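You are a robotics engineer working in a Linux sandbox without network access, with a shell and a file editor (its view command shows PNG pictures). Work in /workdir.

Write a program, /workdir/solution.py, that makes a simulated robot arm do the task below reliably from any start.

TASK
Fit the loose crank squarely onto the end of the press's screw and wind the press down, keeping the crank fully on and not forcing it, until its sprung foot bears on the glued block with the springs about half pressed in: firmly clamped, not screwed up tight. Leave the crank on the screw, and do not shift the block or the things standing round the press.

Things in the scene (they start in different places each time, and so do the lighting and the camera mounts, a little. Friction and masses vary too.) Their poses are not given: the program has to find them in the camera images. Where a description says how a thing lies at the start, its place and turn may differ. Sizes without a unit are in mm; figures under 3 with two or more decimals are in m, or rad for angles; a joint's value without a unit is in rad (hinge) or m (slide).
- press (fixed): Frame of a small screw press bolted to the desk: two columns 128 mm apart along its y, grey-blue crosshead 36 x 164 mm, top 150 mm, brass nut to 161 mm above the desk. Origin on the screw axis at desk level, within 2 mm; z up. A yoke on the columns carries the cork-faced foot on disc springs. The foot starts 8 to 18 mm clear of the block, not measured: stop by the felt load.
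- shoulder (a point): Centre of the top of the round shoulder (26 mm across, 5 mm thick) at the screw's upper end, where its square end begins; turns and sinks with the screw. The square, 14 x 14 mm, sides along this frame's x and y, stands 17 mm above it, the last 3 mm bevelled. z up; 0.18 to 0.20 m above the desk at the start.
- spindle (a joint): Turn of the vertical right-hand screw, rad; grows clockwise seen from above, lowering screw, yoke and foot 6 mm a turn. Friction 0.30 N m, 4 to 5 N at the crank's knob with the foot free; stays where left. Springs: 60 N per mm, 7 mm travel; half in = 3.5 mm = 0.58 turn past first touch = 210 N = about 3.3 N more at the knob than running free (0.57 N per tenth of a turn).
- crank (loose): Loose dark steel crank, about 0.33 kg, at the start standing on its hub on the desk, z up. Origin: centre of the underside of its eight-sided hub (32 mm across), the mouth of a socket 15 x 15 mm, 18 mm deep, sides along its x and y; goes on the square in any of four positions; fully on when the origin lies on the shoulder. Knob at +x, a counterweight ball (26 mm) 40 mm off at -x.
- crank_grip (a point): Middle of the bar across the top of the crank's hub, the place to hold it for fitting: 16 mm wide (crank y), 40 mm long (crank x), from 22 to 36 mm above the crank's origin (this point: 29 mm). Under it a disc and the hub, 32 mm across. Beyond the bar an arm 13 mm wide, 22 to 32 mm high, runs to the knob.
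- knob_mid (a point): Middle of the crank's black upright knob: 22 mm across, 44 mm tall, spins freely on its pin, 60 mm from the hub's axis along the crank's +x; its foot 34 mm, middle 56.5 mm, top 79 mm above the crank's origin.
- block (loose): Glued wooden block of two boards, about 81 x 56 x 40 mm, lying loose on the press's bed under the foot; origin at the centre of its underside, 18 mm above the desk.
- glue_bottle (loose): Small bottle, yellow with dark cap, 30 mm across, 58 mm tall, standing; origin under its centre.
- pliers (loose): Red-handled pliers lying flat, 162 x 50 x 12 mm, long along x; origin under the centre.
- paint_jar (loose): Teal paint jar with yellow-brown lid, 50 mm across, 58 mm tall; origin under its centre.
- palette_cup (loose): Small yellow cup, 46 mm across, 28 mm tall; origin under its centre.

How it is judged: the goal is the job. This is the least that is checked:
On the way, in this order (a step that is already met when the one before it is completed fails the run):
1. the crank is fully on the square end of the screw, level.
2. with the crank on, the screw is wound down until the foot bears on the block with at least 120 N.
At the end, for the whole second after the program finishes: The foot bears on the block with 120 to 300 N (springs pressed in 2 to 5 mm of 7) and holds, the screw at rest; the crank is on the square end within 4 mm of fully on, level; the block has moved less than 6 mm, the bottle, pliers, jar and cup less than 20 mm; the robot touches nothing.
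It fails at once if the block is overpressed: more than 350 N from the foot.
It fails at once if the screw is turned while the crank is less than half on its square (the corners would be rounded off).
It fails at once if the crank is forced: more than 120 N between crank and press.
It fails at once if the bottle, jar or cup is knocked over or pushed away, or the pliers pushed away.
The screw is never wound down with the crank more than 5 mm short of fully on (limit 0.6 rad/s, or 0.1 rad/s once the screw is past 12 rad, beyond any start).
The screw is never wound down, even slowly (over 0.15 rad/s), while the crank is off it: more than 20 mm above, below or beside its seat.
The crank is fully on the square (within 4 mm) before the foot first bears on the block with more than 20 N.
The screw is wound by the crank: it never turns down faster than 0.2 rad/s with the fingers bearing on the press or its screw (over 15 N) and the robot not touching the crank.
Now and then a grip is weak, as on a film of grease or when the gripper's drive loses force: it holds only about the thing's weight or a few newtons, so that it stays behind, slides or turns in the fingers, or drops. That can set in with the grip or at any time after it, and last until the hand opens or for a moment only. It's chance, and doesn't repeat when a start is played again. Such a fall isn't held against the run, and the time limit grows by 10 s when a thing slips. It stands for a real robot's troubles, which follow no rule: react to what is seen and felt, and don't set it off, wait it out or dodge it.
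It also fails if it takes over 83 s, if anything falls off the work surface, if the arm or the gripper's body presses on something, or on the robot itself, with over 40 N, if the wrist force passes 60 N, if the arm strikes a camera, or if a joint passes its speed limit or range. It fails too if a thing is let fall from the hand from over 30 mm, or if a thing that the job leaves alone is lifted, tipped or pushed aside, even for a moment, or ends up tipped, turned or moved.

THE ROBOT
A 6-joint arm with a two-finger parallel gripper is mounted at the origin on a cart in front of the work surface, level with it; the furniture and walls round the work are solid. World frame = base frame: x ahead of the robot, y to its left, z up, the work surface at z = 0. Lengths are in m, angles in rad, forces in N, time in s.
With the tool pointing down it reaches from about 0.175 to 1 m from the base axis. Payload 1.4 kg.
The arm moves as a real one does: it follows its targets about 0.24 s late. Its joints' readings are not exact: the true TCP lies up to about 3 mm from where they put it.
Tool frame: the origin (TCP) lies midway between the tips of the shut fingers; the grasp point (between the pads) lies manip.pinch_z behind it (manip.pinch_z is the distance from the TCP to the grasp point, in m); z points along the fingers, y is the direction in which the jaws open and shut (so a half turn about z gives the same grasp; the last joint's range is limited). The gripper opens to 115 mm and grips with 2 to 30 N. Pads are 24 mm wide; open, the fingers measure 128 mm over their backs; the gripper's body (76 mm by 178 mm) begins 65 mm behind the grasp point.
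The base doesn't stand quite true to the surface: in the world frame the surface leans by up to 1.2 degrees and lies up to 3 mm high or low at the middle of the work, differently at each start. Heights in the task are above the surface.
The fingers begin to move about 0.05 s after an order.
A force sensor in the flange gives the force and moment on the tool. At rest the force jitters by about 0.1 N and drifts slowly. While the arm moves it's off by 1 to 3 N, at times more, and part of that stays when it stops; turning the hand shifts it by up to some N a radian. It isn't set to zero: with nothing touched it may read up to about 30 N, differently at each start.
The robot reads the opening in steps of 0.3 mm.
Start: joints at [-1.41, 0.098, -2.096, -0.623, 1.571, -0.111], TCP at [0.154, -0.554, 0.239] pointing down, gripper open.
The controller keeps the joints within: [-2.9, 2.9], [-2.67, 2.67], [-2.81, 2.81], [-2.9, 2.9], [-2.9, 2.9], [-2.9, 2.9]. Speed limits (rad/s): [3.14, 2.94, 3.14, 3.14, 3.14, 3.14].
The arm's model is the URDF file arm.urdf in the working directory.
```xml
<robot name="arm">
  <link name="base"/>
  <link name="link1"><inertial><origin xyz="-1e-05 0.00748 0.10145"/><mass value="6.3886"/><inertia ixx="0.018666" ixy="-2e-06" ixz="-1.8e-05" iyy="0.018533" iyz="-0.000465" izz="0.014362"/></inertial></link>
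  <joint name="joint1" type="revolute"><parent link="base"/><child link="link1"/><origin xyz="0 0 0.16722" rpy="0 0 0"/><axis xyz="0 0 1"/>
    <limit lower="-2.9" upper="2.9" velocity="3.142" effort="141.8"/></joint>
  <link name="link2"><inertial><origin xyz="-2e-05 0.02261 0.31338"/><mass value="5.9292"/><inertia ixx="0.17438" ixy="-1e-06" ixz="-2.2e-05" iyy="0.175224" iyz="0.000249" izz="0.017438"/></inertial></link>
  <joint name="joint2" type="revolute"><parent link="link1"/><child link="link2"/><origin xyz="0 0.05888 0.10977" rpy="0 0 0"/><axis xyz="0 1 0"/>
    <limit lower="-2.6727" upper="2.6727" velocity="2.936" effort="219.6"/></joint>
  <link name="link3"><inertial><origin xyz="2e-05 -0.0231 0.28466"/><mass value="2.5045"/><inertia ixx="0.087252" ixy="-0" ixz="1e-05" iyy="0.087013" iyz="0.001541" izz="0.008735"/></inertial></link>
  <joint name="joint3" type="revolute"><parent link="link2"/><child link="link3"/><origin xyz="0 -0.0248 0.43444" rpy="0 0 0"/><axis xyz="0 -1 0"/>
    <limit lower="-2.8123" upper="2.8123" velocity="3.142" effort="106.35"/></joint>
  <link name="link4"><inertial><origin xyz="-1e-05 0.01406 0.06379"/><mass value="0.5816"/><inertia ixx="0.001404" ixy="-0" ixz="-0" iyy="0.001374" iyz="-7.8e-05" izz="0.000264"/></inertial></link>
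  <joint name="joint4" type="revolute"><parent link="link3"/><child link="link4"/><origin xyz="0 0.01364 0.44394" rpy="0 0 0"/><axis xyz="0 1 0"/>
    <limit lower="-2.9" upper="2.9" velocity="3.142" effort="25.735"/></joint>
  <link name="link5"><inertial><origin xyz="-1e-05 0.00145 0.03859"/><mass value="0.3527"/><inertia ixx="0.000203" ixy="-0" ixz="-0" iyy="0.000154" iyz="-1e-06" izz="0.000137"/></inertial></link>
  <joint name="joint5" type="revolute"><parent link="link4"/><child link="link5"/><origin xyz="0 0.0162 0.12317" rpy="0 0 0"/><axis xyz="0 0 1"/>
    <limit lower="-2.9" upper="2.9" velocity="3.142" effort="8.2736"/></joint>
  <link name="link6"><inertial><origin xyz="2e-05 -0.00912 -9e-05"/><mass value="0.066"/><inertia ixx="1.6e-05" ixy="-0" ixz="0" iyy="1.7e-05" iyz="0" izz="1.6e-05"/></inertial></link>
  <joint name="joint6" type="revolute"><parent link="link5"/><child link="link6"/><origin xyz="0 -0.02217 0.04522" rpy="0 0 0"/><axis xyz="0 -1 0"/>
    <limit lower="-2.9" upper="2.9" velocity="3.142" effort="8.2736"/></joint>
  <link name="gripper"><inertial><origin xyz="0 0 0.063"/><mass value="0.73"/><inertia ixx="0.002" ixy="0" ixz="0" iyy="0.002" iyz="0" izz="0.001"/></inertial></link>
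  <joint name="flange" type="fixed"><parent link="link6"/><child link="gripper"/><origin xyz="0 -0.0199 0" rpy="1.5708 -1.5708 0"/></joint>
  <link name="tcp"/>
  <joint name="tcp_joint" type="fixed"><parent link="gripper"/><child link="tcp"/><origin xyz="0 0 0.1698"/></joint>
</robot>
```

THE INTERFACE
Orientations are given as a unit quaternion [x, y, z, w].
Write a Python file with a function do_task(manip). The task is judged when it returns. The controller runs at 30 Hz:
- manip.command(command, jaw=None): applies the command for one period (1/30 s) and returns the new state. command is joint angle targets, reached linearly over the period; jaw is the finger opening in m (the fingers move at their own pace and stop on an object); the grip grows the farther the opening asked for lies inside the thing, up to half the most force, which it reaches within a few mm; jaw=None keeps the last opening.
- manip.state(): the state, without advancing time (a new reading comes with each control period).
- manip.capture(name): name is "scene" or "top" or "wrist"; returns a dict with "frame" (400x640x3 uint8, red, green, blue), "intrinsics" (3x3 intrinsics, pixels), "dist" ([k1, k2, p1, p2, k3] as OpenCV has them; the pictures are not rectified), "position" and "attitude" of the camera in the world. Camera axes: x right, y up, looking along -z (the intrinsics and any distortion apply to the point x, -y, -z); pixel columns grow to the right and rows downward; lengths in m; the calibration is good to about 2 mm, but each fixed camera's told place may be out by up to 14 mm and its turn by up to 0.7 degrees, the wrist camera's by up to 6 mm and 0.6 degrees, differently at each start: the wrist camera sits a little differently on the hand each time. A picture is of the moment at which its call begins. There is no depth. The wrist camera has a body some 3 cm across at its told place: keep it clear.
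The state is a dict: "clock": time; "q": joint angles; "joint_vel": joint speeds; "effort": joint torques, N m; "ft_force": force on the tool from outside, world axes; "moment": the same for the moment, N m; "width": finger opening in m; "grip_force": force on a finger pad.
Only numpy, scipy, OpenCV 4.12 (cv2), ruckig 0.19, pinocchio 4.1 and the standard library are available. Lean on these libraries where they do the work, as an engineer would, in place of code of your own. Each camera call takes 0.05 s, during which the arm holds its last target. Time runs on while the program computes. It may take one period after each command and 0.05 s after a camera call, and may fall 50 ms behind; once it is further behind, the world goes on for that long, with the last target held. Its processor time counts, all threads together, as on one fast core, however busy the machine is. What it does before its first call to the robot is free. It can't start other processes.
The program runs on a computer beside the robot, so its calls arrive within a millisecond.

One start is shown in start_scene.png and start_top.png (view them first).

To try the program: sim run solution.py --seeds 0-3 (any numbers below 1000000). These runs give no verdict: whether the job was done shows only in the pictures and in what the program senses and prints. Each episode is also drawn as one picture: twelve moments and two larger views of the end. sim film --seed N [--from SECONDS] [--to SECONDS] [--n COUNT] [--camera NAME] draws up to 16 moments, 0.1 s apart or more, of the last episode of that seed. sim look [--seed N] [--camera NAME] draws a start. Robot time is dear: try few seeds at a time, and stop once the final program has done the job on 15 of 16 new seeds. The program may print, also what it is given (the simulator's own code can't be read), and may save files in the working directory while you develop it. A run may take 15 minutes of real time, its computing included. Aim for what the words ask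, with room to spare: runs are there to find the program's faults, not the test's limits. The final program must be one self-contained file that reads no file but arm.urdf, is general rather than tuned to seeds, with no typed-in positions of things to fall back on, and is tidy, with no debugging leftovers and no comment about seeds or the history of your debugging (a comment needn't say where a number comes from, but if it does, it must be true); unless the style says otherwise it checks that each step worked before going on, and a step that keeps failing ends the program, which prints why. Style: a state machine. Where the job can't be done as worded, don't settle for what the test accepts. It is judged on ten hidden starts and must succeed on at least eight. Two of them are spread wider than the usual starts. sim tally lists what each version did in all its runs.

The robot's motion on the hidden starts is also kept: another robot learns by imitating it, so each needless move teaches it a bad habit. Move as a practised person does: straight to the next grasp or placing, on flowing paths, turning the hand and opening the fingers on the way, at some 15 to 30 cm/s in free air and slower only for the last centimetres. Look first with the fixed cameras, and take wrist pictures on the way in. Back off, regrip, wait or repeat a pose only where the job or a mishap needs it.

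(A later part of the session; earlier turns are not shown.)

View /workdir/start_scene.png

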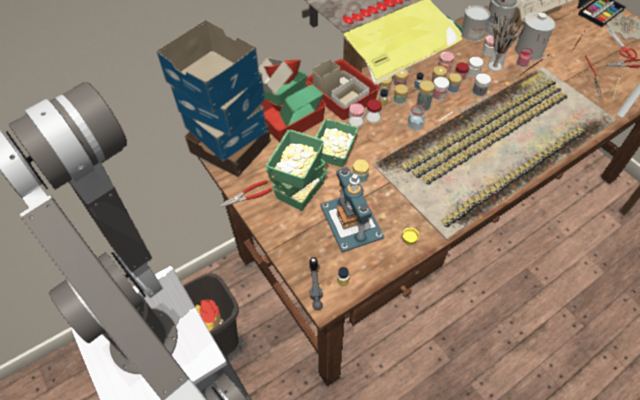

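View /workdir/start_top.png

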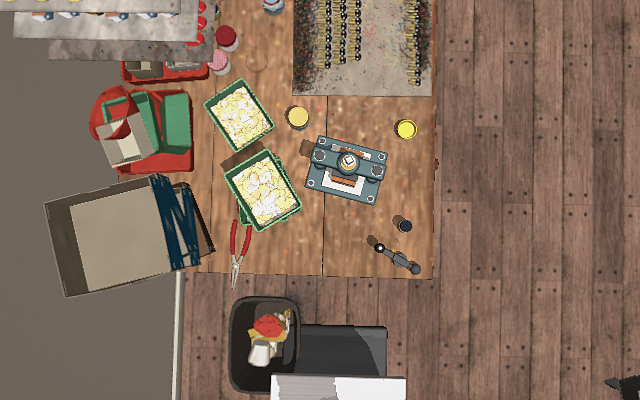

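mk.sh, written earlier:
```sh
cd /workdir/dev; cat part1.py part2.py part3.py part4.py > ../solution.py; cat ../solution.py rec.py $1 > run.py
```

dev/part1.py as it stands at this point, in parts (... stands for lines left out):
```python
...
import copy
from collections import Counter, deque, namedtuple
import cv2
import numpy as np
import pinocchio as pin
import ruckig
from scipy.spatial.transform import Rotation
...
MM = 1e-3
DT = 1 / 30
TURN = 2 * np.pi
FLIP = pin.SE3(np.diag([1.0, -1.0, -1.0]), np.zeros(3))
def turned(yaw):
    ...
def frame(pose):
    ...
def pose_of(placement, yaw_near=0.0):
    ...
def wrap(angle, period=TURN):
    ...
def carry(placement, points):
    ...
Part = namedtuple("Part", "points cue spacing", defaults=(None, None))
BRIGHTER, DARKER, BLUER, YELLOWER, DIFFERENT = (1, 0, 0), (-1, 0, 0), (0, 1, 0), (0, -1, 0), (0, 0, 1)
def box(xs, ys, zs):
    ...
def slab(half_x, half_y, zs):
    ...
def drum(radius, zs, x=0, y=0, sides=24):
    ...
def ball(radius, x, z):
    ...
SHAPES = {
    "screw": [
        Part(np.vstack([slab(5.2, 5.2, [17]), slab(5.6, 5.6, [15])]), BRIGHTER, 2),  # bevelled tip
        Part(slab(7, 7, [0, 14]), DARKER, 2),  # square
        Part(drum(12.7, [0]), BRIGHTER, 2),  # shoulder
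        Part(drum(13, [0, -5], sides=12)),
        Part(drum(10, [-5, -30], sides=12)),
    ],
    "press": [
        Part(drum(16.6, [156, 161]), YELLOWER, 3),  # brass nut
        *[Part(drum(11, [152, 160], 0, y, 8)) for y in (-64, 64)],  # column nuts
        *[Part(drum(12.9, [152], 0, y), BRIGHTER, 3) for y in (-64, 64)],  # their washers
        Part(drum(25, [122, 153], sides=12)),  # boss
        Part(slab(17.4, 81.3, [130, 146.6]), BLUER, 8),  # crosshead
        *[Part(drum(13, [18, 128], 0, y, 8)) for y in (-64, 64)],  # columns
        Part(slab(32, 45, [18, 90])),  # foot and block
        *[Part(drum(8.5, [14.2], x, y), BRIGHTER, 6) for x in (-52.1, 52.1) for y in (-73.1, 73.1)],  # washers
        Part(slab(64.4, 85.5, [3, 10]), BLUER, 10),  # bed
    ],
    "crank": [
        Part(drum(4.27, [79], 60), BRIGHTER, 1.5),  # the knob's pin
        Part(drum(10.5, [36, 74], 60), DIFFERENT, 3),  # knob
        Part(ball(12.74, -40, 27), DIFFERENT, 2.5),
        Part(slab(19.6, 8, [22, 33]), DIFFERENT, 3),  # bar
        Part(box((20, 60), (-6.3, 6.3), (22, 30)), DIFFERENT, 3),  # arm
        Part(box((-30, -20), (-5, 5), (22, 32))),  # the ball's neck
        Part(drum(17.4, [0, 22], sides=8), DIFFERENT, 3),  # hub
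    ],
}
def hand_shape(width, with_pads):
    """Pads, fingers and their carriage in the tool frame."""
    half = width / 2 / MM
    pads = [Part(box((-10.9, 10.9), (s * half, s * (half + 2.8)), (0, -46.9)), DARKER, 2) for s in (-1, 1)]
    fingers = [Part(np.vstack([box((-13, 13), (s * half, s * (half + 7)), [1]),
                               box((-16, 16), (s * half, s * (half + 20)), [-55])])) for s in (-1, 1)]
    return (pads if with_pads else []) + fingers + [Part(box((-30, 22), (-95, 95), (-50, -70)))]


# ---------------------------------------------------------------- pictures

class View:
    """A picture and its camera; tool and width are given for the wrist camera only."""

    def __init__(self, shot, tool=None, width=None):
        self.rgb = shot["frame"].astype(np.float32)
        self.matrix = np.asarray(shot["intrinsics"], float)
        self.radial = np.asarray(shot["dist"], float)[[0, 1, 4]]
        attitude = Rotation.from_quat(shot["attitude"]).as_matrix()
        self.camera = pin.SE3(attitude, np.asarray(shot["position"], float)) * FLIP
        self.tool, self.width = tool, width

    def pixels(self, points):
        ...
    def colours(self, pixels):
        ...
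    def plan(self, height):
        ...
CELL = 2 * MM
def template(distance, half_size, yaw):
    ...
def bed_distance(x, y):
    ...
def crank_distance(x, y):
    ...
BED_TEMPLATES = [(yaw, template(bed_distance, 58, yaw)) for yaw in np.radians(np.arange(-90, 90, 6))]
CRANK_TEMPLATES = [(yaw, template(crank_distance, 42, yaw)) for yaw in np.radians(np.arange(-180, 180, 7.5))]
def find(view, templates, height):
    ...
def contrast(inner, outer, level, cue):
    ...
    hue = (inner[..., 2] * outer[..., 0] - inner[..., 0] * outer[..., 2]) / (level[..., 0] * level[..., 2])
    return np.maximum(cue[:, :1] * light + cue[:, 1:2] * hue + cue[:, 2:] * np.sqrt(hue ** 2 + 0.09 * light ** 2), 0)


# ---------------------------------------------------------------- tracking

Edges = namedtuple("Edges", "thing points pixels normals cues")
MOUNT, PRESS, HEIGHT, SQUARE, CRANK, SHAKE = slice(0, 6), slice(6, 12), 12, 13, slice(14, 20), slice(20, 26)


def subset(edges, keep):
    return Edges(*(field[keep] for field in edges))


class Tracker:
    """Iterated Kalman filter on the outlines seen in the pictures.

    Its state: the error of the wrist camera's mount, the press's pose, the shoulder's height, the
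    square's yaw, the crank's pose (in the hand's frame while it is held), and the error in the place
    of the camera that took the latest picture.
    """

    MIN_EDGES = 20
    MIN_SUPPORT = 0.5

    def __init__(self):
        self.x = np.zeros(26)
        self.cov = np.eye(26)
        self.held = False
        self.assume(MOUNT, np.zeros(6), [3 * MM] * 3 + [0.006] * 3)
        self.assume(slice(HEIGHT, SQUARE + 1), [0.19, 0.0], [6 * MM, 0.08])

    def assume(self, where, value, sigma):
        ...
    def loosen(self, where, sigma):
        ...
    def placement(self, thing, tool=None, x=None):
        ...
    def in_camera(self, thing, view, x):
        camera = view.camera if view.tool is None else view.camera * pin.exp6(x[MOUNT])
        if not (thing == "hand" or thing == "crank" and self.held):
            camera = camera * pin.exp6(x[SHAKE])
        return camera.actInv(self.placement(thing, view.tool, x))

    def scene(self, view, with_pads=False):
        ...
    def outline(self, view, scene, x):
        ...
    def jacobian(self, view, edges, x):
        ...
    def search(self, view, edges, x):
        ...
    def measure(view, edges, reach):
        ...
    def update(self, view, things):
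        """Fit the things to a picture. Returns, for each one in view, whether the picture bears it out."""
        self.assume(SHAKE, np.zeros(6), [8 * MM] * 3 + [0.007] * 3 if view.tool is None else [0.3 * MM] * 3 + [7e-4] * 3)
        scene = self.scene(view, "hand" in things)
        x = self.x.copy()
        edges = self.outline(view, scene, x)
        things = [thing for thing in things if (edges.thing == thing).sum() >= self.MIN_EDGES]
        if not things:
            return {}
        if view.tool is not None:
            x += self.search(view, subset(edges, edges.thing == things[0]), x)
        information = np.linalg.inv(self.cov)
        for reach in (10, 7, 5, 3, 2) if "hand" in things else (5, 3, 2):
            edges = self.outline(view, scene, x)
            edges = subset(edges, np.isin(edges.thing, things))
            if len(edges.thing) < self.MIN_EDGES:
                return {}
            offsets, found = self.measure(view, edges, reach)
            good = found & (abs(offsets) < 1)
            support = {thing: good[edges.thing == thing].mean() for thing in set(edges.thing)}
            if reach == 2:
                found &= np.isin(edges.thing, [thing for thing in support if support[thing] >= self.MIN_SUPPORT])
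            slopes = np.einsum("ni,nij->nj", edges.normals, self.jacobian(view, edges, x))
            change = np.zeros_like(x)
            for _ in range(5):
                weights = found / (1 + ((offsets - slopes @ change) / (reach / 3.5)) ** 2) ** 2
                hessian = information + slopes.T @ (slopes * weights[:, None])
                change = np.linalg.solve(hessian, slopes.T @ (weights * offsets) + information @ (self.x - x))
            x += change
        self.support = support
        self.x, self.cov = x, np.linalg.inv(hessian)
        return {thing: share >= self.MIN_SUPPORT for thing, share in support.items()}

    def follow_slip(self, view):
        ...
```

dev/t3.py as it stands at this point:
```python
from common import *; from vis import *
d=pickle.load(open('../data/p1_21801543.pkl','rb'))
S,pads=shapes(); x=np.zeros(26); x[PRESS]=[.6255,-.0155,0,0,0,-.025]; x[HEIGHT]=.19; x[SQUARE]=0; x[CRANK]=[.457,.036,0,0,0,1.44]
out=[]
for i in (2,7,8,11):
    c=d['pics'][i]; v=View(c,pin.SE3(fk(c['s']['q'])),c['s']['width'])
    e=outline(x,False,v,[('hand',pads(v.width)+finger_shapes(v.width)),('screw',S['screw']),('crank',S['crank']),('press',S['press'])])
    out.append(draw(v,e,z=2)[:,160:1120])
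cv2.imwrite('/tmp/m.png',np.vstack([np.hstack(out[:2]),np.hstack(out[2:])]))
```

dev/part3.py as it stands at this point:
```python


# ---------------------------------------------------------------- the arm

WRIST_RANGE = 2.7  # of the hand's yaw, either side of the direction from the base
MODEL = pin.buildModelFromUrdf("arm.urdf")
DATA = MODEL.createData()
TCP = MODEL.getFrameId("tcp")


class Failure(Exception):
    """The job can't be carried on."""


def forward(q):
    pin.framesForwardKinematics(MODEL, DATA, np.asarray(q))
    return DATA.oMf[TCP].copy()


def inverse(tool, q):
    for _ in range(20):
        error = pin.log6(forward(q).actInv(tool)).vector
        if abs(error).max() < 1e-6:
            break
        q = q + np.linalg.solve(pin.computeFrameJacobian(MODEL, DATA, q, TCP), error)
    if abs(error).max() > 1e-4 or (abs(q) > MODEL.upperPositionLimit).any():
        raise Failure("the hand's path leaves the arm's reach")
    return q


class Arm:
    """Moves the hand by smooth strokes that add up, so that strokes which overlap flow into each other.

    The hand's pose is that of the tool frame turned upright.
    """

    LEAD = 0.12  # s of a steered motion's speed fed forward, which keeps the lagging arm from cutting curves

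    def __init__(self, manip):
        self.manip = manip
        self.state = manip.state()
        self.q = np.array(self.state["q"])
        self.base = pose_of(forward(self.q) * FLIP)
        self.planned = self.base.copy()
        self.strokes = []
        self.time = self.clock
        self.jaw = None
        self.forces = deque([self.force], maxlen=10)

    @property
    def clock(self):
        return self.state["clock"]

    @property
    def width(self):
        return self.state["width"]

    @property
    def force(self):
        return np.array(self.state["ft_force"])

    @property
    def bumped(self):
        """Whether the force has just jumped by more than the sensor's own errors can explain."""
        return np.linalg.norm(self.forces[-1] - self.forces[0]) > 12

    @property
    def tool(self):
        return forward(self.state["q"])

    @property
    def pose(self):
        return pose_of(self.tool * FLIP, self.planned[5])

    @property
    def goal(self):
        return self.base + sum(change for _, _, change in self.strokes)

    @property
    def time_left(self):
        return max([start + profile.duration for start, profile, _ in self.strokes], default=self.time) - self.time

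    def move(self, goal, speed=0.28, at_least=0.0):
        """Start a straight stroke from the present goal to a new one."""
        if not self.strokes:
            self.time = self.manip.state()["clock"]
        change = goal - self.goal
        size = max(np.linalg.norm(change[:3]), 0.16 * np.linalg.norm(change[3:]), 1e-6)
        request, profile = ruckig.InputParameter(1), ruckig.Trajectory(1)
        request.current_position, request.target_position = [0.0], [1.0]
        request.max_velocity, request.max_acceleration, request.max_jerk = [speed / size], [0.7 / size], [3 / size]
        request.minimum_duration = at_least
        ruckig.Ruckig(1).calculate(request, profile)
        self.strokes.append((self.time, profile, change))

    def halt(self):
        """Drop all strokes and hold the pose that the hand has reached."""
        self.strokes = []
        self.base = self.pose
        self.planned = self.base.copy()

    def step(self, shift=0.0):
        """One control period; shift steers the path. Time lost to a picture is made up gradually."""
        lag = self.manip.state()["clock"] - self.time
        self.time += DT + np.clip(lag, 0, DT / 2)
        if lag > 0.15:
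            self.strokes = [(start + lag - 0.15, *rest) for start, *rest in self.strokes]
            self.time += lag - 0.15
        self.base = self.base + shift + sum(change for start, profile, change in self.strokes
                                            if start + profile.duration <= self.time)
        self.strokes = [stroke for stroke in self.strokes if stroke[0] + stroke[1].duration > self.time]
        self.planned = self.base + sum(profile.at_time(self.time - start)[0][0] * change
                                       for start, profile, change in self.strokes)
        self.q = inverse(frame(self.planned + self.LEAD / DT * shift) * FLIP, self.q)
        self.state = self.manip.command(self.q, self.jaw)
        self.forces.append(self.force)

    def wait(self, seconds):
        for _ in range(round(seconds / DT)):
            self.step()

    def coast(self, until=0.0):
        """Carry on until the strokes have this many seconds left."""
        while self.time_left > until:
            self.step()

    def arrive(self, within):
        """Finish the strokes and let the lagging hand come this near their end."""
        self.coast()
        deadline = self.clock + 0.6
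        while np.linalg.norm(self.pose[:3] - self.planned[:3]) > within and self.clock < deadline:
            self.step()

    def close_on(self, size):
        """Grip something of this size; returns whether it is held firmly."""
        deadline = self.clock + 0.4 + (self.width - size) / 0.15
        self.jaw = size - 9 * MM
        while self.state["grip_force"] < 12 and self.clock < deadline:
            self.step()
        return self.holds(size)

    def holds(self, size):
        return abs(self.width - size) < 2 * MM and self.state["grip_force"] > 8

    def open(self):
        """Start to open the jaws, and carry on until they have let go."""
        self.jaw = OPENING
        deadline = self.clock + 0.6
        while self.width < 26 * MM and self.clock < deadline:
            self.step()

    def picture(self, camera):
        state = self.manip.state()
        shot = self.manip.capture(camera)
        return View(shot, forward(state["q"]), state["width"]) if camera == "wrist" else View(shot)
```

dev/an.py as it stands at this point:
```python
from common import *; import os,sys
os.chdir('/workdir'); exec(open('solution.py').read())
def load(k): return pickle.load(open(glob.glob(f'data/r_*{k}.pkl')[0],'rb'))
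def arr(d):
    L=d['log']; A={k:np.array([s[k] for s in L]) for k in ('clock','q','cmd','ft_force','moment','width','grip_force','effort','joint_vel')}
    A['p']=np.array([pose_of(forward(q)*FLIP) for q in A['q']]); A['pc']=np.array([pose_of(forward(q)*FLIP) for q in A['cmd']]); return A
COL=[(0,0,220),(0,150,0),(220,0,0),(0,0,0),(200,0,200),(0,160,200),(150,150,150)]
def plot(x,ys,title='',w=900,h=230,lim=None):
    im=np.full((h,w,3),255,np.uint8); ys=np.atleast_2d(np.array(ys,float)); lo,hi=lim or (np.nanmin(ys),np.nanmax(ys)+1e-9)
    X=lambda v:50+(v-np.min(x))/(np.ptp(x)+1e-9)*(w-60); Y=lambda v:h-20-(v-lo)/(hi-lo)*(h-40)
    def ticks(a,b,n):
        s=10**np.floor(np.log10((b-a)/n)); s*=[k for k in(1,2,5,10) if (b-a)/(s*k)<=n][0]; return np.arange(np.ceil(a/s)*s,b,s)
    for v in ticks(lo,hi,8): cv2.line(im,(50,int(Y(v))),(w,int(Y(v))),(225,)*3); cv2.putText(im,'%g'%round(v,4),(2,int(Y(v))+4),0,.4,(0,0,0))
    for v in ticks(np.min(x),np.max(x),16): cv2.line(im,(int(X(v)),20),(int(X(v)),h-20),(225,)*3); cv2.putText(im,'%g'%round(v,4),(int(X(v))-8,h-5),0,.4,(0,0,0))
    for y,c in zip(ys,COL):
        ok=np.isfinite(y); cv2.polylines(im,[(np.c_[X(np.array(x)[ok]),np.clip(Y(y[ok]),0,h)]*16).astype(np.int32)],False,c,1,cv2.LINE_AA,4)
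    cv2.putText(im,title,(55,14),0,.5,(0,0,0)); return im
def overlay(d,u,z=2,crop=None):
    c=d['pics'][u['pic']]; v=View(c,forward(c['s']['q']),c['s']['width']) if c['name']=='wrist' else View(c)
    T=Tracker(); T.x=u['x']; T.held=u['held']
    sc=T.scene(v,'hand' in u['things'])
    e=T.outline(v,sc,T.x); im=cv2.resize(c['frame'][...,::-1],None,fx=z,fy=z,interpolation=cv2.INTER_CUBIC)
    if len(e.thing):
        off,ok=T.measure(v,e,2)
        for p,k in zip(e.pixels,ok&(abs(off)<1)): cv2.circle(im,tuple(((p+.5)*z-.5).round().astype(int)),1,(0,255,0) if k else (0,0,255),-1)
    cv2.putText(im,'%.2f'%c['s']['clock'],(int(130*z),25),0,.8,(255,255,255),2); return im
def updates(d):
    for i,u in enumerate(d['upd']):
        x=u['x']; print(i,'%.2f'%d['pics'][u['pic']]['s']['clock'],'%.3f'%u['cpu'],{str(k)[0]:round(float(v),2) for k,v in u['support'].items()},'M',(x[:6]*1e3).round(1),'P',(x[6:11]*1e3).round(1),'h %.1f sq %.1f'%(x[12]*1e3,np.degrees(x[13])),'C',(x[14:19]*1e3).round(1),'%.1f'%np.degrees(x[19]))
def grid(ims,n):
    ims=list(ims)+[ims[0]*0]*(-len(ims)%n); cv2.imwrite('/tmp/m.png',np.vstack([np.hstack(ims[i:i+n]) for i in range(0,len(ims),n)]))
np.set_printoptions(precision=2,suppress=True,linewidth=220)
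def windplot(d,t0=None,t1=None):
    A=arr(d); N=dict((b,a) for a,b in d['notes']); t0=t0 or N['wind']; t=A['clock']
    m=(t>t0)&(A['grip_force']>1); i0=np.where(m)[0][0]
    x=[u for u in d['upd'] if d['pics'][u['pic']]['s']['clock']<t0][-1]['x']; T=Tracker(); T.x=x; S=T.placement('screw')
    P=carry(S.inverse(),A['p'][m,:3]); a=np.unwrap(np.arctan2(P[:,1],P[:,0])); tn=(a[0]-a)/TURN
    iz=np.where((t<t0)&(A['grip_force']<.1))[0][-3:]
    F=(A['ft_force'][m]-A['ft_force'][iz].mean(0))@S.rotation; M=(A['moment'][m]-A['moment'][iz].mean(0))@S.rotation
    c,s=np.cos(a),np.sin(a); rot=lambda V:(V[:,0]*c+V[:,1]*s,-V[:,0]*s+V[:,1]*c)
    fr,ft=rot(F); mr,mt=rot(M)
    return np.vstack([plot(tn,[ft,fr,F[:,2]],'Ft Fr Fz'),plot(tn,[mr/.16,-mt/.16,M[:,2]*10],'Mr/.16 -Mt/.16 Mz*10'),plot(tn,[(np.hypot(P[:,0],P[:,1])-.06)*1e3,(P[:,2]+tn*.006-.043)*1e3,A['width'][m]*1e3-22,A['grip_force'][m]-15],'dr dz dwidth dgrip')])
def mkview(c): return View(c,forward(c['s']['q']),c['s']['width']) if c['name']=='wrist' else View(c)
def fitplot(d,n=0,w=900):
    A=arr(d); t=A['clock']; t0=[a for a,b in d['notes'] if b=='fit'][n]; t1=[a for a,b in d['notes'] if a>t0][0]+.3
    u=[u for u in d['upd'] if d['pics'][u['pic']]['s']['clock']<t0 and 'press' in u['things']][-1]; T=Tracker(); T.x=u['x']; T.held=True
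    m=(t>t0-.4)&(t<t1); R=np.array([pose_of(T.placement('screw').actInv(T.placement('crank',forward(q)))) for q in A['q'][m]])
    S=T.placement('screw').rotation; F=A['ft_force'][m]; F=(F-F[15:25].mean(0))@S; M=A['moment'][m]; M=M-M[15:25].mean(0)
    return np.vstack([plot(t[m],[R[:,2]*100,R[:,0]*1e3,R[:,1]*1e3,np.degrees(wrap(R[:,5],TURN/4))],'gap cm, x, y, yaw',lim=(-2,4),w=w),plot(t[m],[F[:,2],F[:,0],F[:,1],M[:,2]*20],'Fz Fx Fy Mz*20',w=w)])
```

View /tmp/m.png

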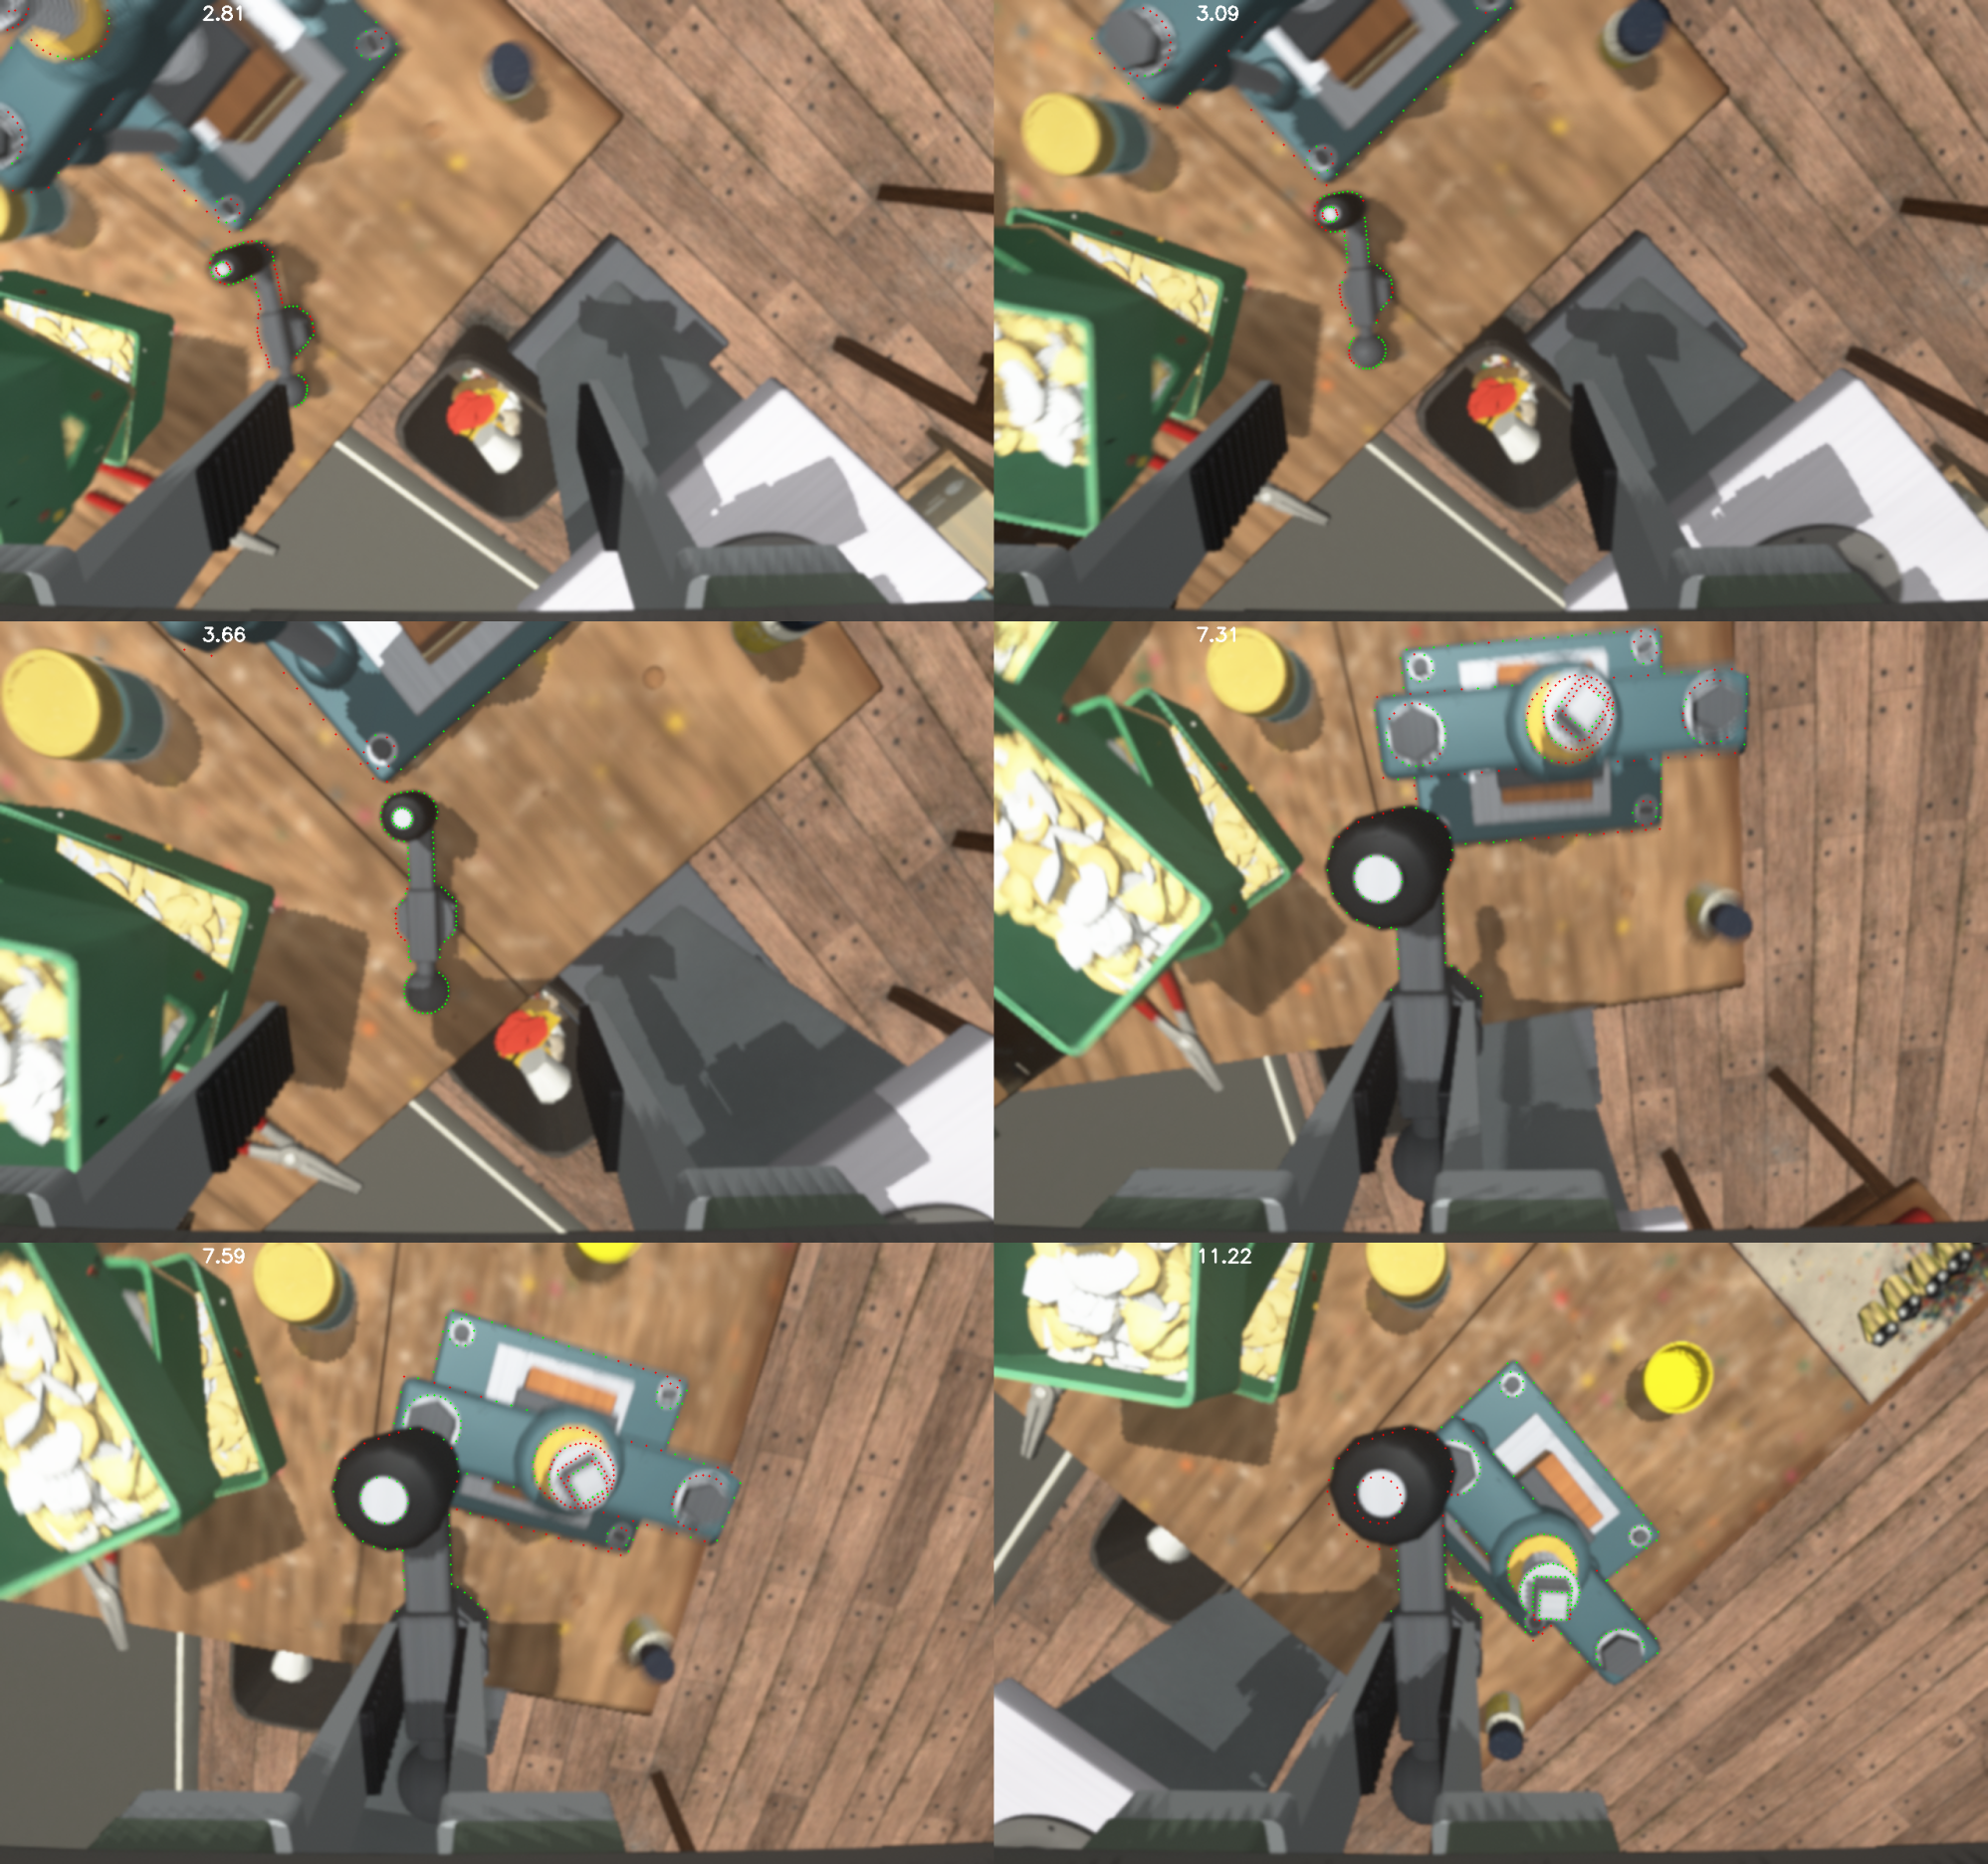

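```bash
cd /workdir/dev; python - <<'E'
s=open('part1.py').read()
s=s.replace('''    """A picture and its camera; tool and width are given for the wrist camera only."""

    def __init__(self, shot, tool=None, width=None):''','''    """A picture and its camera; the tool's placement, its motion and the opening go with the wrist camera only."""

    def __init__(self, shot, tool=None, motion=None, width=None):''')
s=s.replace('''        self.tool, self.width = tool, width
''','''        self.tool, self.width = tool, width
        self.motion = np.zeros(6) if tool is None else self.camera.actInv(tool).act(motion).vector
''')
s=s.replace("MOUNT, PRESS, HEIGHT, SQUARE, CRANK, SHAKE = slice(0, 6), slice(6, 12), 12, 13, slice(14, 20), slice(20, 26)","MOUNT, PRESS, HEIGHT, SQUARE = slice(0, 6), slice(6, 12), 12, 13\nCRANK, SHAKE, LAG = slice(14, 20), slice(20, 26), 26")
s=s.replace("np.zeros(26)","np.zeros(27)").replace("np.eye(26)","np.eye(27)")
s=s.replace('''[6 * MM, 0.08])
''','''[6 * MM, 0.08])
        self.assume(slice(LAG, LAG + 1), [0.003], [0.005])
''')
s=s.replace("camera * pin.exp6(x[SHAKE])","camera * pin.exp6(x[SHAKE] - x[LAG] * view.motion)")
s=s.replace('''            good = found & (abs(offsets) < 1)
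''','''            slopes = np.einsum("ni,nij->nj", edges.normals, self.jacobian(view, edges, x))
            noise = np.hypot(1, self.BLUR * slopes[:, LAG])
            good = found & (abs(offsets) < noise)
''')
s=s.replace('''self.MIN_SUPPORT])
            slopes = np.einsum("ni,nij->nj", edges.normals, self.jacobian(view, edges, x))
''','''self.MIN_SUPPORT])
''')
s=s.replace("weights = found / (1 + ((offsets - slopes @ change) / (reach / 3.5)) ** 2) ** 2","weights = found / (noise * (1 + ((offsets - slopes @ change) / (noise * reach / 3.5)) ** 2)) ** 2")
s=s.replace("    MIN_SUPPORT = 0.5\n","    MIN_SUPPORT = 0.5\n    BLUR = 0.005  # s: an edge that sweeps across the picture is less sure by its speed times this\n")
open('part1.py','w').write(s)
s=open('part3.py').read()
s=s.replace('''        return View(shot, forward(state["q"]), state["width"]) if camera == "wrist" else View(shot)
''','''        if camera != "wrist":
            return View(shot)
        motion = pin.computeFrameJacobian(MODEL, DATA, np.asarray(state["q"]), TCP) @ state["joint_vel"]
        return View(shot, forward(state["q"]), pin.Motion(motion), state["width"])
''')
open('part3.py','w').write(s)
s=open('an.py').read()
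s=s.replace("View(c,forward(c['s']['q']),c['s']['width'])","View(c,forward(c['s']['q']),pin.Motion(pin.computeFrameJacobian(MODEL,DATA,c['s']['q'],TCP)@c['s']['joint_vel']),c['s']['width'])")
s=s.replace("T.x=u['x']","T.x=np.r_[u['x'],0][:27]").replace("'%.1f'%np.degrees(x[19]))","'%.1f'%np.degrees(x[19]),'lag',(x[26:]*1e3).round(1))")
s+='''
def replay(d,tmax=99,show=True):
    T=Tracker(); A=arr(d); last=None; out=[]
    for i,u in enumerate(d['upd']):
        c=d['pics'][u['pic']]; v=mkview(c); b=u['before']; t=c['s']['clock']
        if t>tmax or (T.held and not b[2]): break
        if i==1: T.assume(PRESS,b[0][PRESS],np.sqrt(b[1].diagonal()[PRESS])); T.assume(CRANK,b[0][CRANK],np.sqrt(b[1].diagonal()[CRANK]))
        if i==2: T.x[SQUARE]=b[0][SQUARE]
        if b[2] and not T.held:
            h=pose_of((v.tool*FLIP).actInv(T.placement('crank')),b[0][19]); h[[1,3,5]]=0,0,b[0][19]
            T.held=True; T.assume(CRANK,h,np.sqrt(b[1].diagonal()[CRANK]))
        elif T.held and list(u['things'])==['crank']: continue
        T.loosen(PRESS,[.1*MM]*3+[2e-4]*3); T.support={}; T.update(v,u['things']); x=T.x; out.append(dict(u,x=x.copy()))
        if show: print(i,'%.2f'%t,{str(k)[0]:round(float(v),2) for k,v in T.support.items()},'M',(x[:6]*1e3).round(1),'S',(T.placement('screw').translation*1e3).round(1),(x[9:11]*1e3).round(1),'sq %.1f+-%.1f'%(np.degrees(x[13]),np.degrees(T.cov[13,13]**.5)),'C',(x[14:19]*1e3).round(1),'%.1f'%np.degrees(x[19]),'lag %.1f'%(x[26]*1e3))
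    return out
'''
open('an.py','w').write(s)
E
sh mk.sh; python - <<'E'
from an import *
for k in ('21294','18538','20615','21090'): print(k); replay(load(k))
d=load('21294'); ims=[]
for i,uv in ((2,(143,173)),(18,(380,55)),(20,(378,152)),(22,(300,200))):
    c=d['pics'][d['upd'][i]['pic']]; ims.append(cv2.resize(cv2.getRectSubPix(c['frame'],(90,90),uv)[...,::-1],None,fx=5,fy=5,interpolation=cv2.INTER_CUBIC)); print(mkview(c).motion)
grid(ims,4)
E
```

View /tmp/m.png

```text
21294
0 0.00 {'h': 0.98} M [ 2.   3.4  1.5 -3.9  0.5  3.8] S [  0.   0. 190.] [0. 0.] sq 0.0+-4.6 C [0. 0. 0. 0. 0.] 0.0 lag 3.0
1 0.05 {'p': 0.82, 'c': 1.0} M [ 2.   3.4  1.5 -3.9  0.5  3.8] S [595.7 -78.  189.5] [1.1 9.2] sq 0.0+-4.6 C [469.   46.9   0.1  -0.3   1.2] -43.8 lag 3.0
2 2.81 {'p': 0.63, 'c': 0.71} M [ 2.   3.3  1.5 -4.5  0.5  3.7] S [600.  -73.9 190.3] [0.7 7. ] sq 45.0+-4.6 C [473.4  51.3  -1.5   1.3   3.7] -44.1 lag 3.3
3 3.09 {'p': 0.6, 'c': 0.87} M [ 1.9  3.4  1.5 -4.3  1.   3.5] S [599.6 -74.6 190.1] [-0.4  7.3] sq 45.0+-4.6 C [473.1  50.7  -2.    3.    0.9] -44.0 lag 5.2
4 3.38 {'p': 0.85, 'c': 0.99} M [ 1.7  3.3  1.5 -4.8  1.9  3. ] S [598.8 -75.7 190.1] [-1.4  7.9] sq 45.0+-4.6 C [472.2  49.6  -2.    2.    1. ] -43.9 lag 9.5
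5 3.66 {'p': 0.94, 'c': 0.98} M [ 1.7  3.   1.5 -6.3  2.2  2.7] S [598.6 -75.6 190. ] [-2.9  9.3] sq 45.0+-4.6 C [471.8  49.8  -1.8   2.2   1.8] -43.9 lag 9.9
6 3.94 {'p': 1.0, 'c': 0.93} M [ 1.7  2.9  1.6 -7.5  2.1  2.6] S [598.5 -75.5 189.7] [-4.2 10.7] sq 45.0+-4.6 C [471.6  49.9  -1.6   2.2   2. ] -43.9 lag 10.1
7 5.33 {'c': 0.89} M [ 1.8  2.7  1.7 -8.8  1.3  2.7] S [598.4 -75.5 189.6] [-3.1 11.1] sq 45.0+-4.6 C [ -1.8   0.  -24.9  -3.1   6.3] 0.5 lag 10.5
12 6.46 {'p': 0.94} M [ 1.8  2.7  1.7 -8.8  1.5  2.7] S [598.4 -75.5 189.5] [-4.  11.5] sq 45.0+-4.6 C [ -1.8   0.  -24.9  -3.2   6.3] 0.5 lag 10.5
14 6.74 {'p': 0.83} M [ 1.8  2.7  1.7 -8.9  1.2  2.7] S [598.4 -75.5 189.5] [-4.4 11.6] sq 45.0+-4.6 C [ -1.8   0.  -24.9  -3.    6.4] 0.5 lag 10.6
16 7.03 {'p': 0.81} M [ 1.8  2.7  1.7 -8.7  1.2  2.7] S [598.4 -75.5 189.5] [-4.6 11.1] sq 45.0+-4.6 C [ -1.8   0.  -24.9  -3.    6.3] 0.5 lag 10.4
18 7.31 {'p': 0.67, 's': 0.33} M [ 1.9  2.7  1.7 -8.7  0.9  2.7] S [598.  -75.6 189.9] [-4.3  9.5] sq 45.0+-4.6 C [ -1.8   0.  -24.9  -2.9   6.3] 0.5 lag 10.4
20 7.59 {'p': 0.75, 's': 0.43} M [ 1.9  2.7  1.7 -8.8  0.4  2.7] S [597.8 -75.7 190.1] [-3.8  8.5] sq 45.0+-4.6 C [ -1.8   0.  -24.9  -2.5   6.4] 0.4 lag 10.6
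22 7.88 {'p': 0.75, 's': 0.58} M [ 2.   2.7  1.7 -8.5 -0.2  2.7] S [597.8 -75.7 196. ] [-3.5  7.5] sq 43.1+-2.3 C [ -1.8   0.  -24.9  -2.2   6.3] 0.4 lag 10.7
25 11.22 {'p': 0.94, 's': 0.92} M [ 2.2  2.7  1.8 -8.4 -1.1  2.7] S [597.3 -75.7 194.8] [-2.6  5.4] sq 41.6+-1.5 C [ -1.8   0.1 -24.9  -1.6   6.3] 0.4 lag 11.2
27 11.51 {'p': 0.93, 's': 0.92} M [ 2.2  2.8  1.8 -8.3 -1.5  2.7] S [597.1 -75.8 194.4] [-2.2  4.4] sq 41.2+-1.2 C [ -1.8   0.1 -24.9  -1.4   6.2] 0.4 lag 11.3
29 11.79 {'p': 0.91, 's': 0.78} M [ 2.3  2.8  1.8 -8.3 -1.7  2.8] S [597.  -75.8 194.3] [-2.1  4.1] sq 41.1+-1.1 C [ -1.8   0.1 -24.9  -1.3   6.2] 0.4 lag 11.3
18538
0 0.00 {'h': 0.97} M [-1.6  1.2  4.5 -0.6  4.1 -1.1] S [  0.   0. 190.] [0. 0.] sq 0.0+-4.6 C [0. 0. 0. 0. 0.] 0.0 lag 3.0
1 0.05 {'p': 0.9, 'c': 1.0} M [-1.6  1.2  4.5 -0.6  4.1 -1.1] S [617.7 -29.7 189.8] [ 6.1 -8.6] sq 0.0+-4.6 C [450.3  23.5  -0.6   3.3  -1.4] 82.7 lag 3.0
2 2.78 {'p': 0.81, 'c': 1.0} M [-1.7  1.3  4.5 -0.1  4.9 -1.3] S [625.9 -22.8 191.5] [  9.  -12.1] sq 0.0+-4.6 C [459.1  31.2  -1.6   3.5  -5.2] 82.4 lag 3.8
3 3.07 {'p': 0.9, 'c': 0.98} M [-2.   1.2  4.5 -0.8  6.2 -1.8] S [625.5 -21.6 190.1] [  7.5 -16.5] sq 0.0+-4.6 C [459.1  32.6  -3.4   3.7  -6.9] 82.5 lag 3.1
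4 3.35 {'p': 0.87, 'c': 0.98} M [-2.2  1.   4.5 -1.7  7.5 -2.3] S [625.4 -20.4 190. ] [  8.9 -18.1] sq 0.0+-4.6 C [459.   33.5  -1.9   0.9 -10.3] 82.6 lag -1.0
5 3.63 {'p': 0.91, 'c': 0.98} M [-2.3  0.9  4.5 -2.3  8.3 -2.6] S [625.4 -20.2 189.8] [  9.7 -17.6] sq 0.0+-4.6 C [458.9  33.8  -2.1   1.7 -10.8] 82.6 lag -1.1
6 3.92 {'p': 0.94, 'c': 1.0} M [-2.4  0.8  4.5 -2.7  8.8 -2.7] S [625.3 -20.1 189.7] [ 10.3 -17.1] sq 0.0+-4.6 C [458.7  33.9  -2.2   2.2 -11.2] 82.6 lag -0.9
7 5.00 {'c': 1.0} M [-2.4  0.8  4.5 -2.8  8.8 -2.7] S [625.3 -20.1 189.7] [ 10.4 -17.1] sq 0.0+-4.6 C [  0.5   0.1 -25.7  -0.1  -0.9] 179.9 lag -0.9
12 6.13 {'p': 0.91} M [-2.4  0.8  4.5 -3.1  8.7 -2.7] S [625.3 -20.1 189.8] [ 10.7 -17.3] sq 0.0+-4.6 C [  0.5   0.1 -25.7  -0.1  -0.8] 179.9 lag -0.6
14 6.42 {'p': 0.87} M [-2.4  0.8  4.5 -3.2  8.7 -2.7] S [625.2 -20.  189.9] [ 10.7 -17.7] sq 0.0+-4.6 C [  0.5   0.1 -25.7  -0.1  -0.8] 179.9 lag -0.5
16 6.70 {'p': 0.87, 's': 0.77} M [-2.4  0.8  4.5 -3.   8.7 -2.8] S [625.2 -20.  190.7] [ 10.2 -17.7] sq -1.2+-1.8 C [  0.5   0.1 -25.7  -0.1  -0.9] 179.9 lag -0.6
18 6.98 {'p': 0.89, 's': 0.84} M [-2.4  0.8  4.5 -2.8  8.7 -3. ] S [625.3 -19.9 190.7] [ 10.  -17.4] sq -1.1+-1.5 C [  0.5   0.1 -25.7  -0.2  -0.9] 179.9 lag -0.7
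20615
0 0.00 {'h': 0.96} M [ 2.3  2.1  1.  -3.3  1.6 -3.3] S [  0.   0. 190.] [0. 0.] sq 0.0+-4.6 C [0. 0. 0. 0. 0.] 0.0 lag 3.0
1 0.05 {'p': 0.85, 'c': 1.0} M [ 2.3  2.1  1.  -3.3  1.6 -3.3] S [ 562.4 -106.3  189. ] [-14.1   5.3] sq 0.0+-4.6 C [450.5 -79.4  -0.1  -1.4   0.7] -21.7 lag 3.0
2 2.51 {'p': 0.62, 's': 0.5, 'c': 0.7} M [ 2.2  2.1  0.9 -3.1  2.5 -3.5] S [564.  -98.4 189.4] [-7.7  2.5] sq 0.4+-3.9 C [451.9 -70.3  -2.5  -1.2  -1.1] -21.6 lag 2.9
3 2.79 {'p': 0.73, 's': 0.41, 'c': 0.97} M [ 2.   2.1  0.9 -3.5  3.5 -3.9] S [563.7 -98.4 189.5] [-7.2  1.9] sq 0.4+-3.9 C [451.8 -69.6  -3.4   0.6  -2.1] -21.6 lag 2.4
4 3.08 {'p': 0.81, 's': 0.86, 'c': 1.0} M [ 1.9  2.   0.9 -3.5  4.1 -4.8] S [563.2 -98.9 189.4] [-10.2   3.5] sq -0.1+-1.7 C [451.1 -70.5  -3.3   0.   -2.1] -21.6 lag 5.6
5 3.36 {'p': 0.86, 's': 0.79, 'c': 1.0} M [ 1.8  1.7  1.  -5.3  4.2 -5.3] S [562.7 -98.9 189.4] [-11.4   5.4] sq -0.7+-1.3 C [450.5 -70.5  -3.2  -1.3  -1.2] -21.6 lag 6.6
6 3.64 {'p': 0.74, 'c': 0.98} M [ 1.8  1.5  1.  -6.6  4.2 -5.4] S [562.5 -98.9 189.2] [-11.6   7. ] sq -0.6+-1.3 C [450.1 -70.4  -3.3  -2.3  -0. ] -21.5 lag 7.0
7 4.72 {'c': 0.78} M [ 2.   1.5  1.1 -7.1  3.1 -5.2] S [562.5 -99.  189.2] [-10.4   7.1] sq -0.6+-1.3 C [ -7.7  -0.1 -29.7  -6.  176.5] 0.6 lag 7.3
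12 5.86 {'p': 0.84} M [ 2.   1.4  1.1 -7.3  2.8 -5.3] S [562.4 -99.  189.3] [-10.2   7.3] sq -0.6+-1.3 C [ -7.7  -0.1 -29.7  -5.8 176.5] 0.6 lag 7.8
14 6.14 {'p': 0.89, 's': 0.7} M [ 2.1  1.4  1.1 -7.3  2.6 -5.3] S [562.4 -99.  189.4] [-10.2   7.2] sq -0.6+-1.1 C [ -7.7  -0.1 -29.7  -5.7 176.5] 0.6 lag 8.0
16 6.42 {'p': 0.77, 's': 0.46} M [ 2.1  1.4  1.1 -7.6  2.6 -5.3] S [562.3 -99.  189.4] [-10.2   7.3] sq -0.6+-1.1 C [ -7.7  -0.1 -29.7  -5.7 176.6] 0.6 lag 8.1
18 6.71 {'p': 0.76, 's': 0.47} M [ 2.   1.5  1.1 -7.3  3.1 -5.3] S [562.3 -99.  189.5] [-10.8   7. ] sq -0.6+-1.1 C [ -7.7  -0.1 -29.7  -5.9 176.5] 0.6 lag 8.0
20 6.99 {'p': 0.87, 's': 0.51} M [ 2.   1.5  1.1 -7.1  3.1 -5.2] S [562.3 -99.1 189.6] [-10.8   6.8] sq -0.6+-1.1 C [ -7.7  -0.1 -29.7  -6.  176.5] 0.6 lag 8.1
21090
0 0.00 {'h': 0.98} M [-2.9  1.4  4.4  1.1  2.6 -0.8] S [  0.   0. 190.] [0. 0.] sq 0.0+-4.6 C [0. 0. 0. 0. 0.] 0.0 lag 3.0
1 0.05 {'p': 0.85, 'c': 1.0} M [-2.9  1.4  4.4  1.1  2.6 -0.8] S [553.8 -40.2 190.6] [-3.9 -8.7] sq 0.0+-4.6 C [445.1   7.8  -0.1  -0.   -2.7] 92.1 lag 3.0
2 2.64 {'p': 0.78, 'c': 0.96} M [-3.1  1.3  4.4  0.9  3.4 -1.2] S [552.4 -33.5 192.3] [-4.5 -9.1] sq 80.0+-4.6 C [443.8  15.6   1.7   2.9  -3.7] 91.6 lag 3.8
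3 2.92 {'p': 0.81, 's': 0.56, 'c': 0.94} M [-3.2  1.3  4.4  0.8  4.  -1.6] S [551.9 -33.6 196.7] [-4.3 -8.9] sq 80.2+-3.0 C [443.3  15.7   1.1   3.6  -6.3] 91.6 lag 4.7
4 3.21 {'p': 0.89, 's': 0.95, 'c': 0.97} M [-3.5  1.1  4.4 -0.3  5.5 -2.3] S [550.8 -34.1 197.3] [-3.7 -9.4] sq 80.3+-2.1 C [442.4  15.    1.7  -0.9 -11.2] 91.6 lag 7.2
5 3.49 {'p': 0.81, 'c': 0.92} M [-3.6  1.1  4.4 -0.5  6.3 -2.5] S [550.6 -34.1 197.2] [-3.7 -8.9] sq 80.4+-2.1 C [442.1  14.7   1.8  -3.3 -12.1] 91.6 lag 8.2
6 3.77 {'p': 0.91, 'c': 0.91} M [-3.6  1.1  4.3 -0.4  6.5 -2.6] S [550.6 -34.1 197.1] [-4.  -8.6] sq 80.3+-2.1 C [442.   14.6   1.6  -5.  -12.7] 91.6 lag 8.5
7 5.22 {'c': 1.0} M [-3.6  1.   4.4 -0.8  6.3 -2.6] S [550.6 -34.1 197.1] [-3.6 -8.7] sq 80.3+-2.1 C [ -0.9  -0.1 -24.7  -0.1   2.7] 180.2 lag 8.7
12 6.36 {'p': 0.81} M [-3.7  1.1  4.3 -0.2  6.6 -2.6] S [550.6 -34.1 197. ] [-4.2 -8.6] sq 80.3+-2.1 C [ -0.9  -0.1 -24.7  -0.1   2.7] 180.2 lag 8.1
14 6.64 {'p': 0.88, 's': 0.81} M [-3.7  1.1  4.3 -0.   6.6 -2.7] S [550.5 -34.  197.1] [-4.5 -9.1] sq 80.7+-1.6 C [ -0.9  -0.1 -24.7  -0.1   2.7] 180.2 lag 8.0
16 6.92 {'p': 0.85, 's': 0.78} M [-3.7  1.2  4.3  0.1  6.5 -2.7] S [550.5 -34.  197.2] [-4.8 -9. ] sq 80.8+-1.3 C [ -0.9  -0.1 -24.7  -0.1   2.7] 180.2 lag 8.0
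18 7.21 {'p': 0.92, 's': 0.57} M [-3.6  1.2  4.3  0.3  6.4 -2.9] S [550.4 -34.  197.4] [-5.1 -9.4] sq 80.9+-1.2 C [ -0.9  -0.1 -24.7  -0.1   2.7] 180.2 lag 7.8
[-0.29  0.1   0.03 -0.    0.07 -0.24]
[-0.03 -0.16 -0.04 -0.03  0.37 -1.25]
[ 0.01 -0.12 -0.04  0.01  0.38 -1.26]
[ 0.04 -0.07 -0.02  0.01  0.32 -1.06]
```

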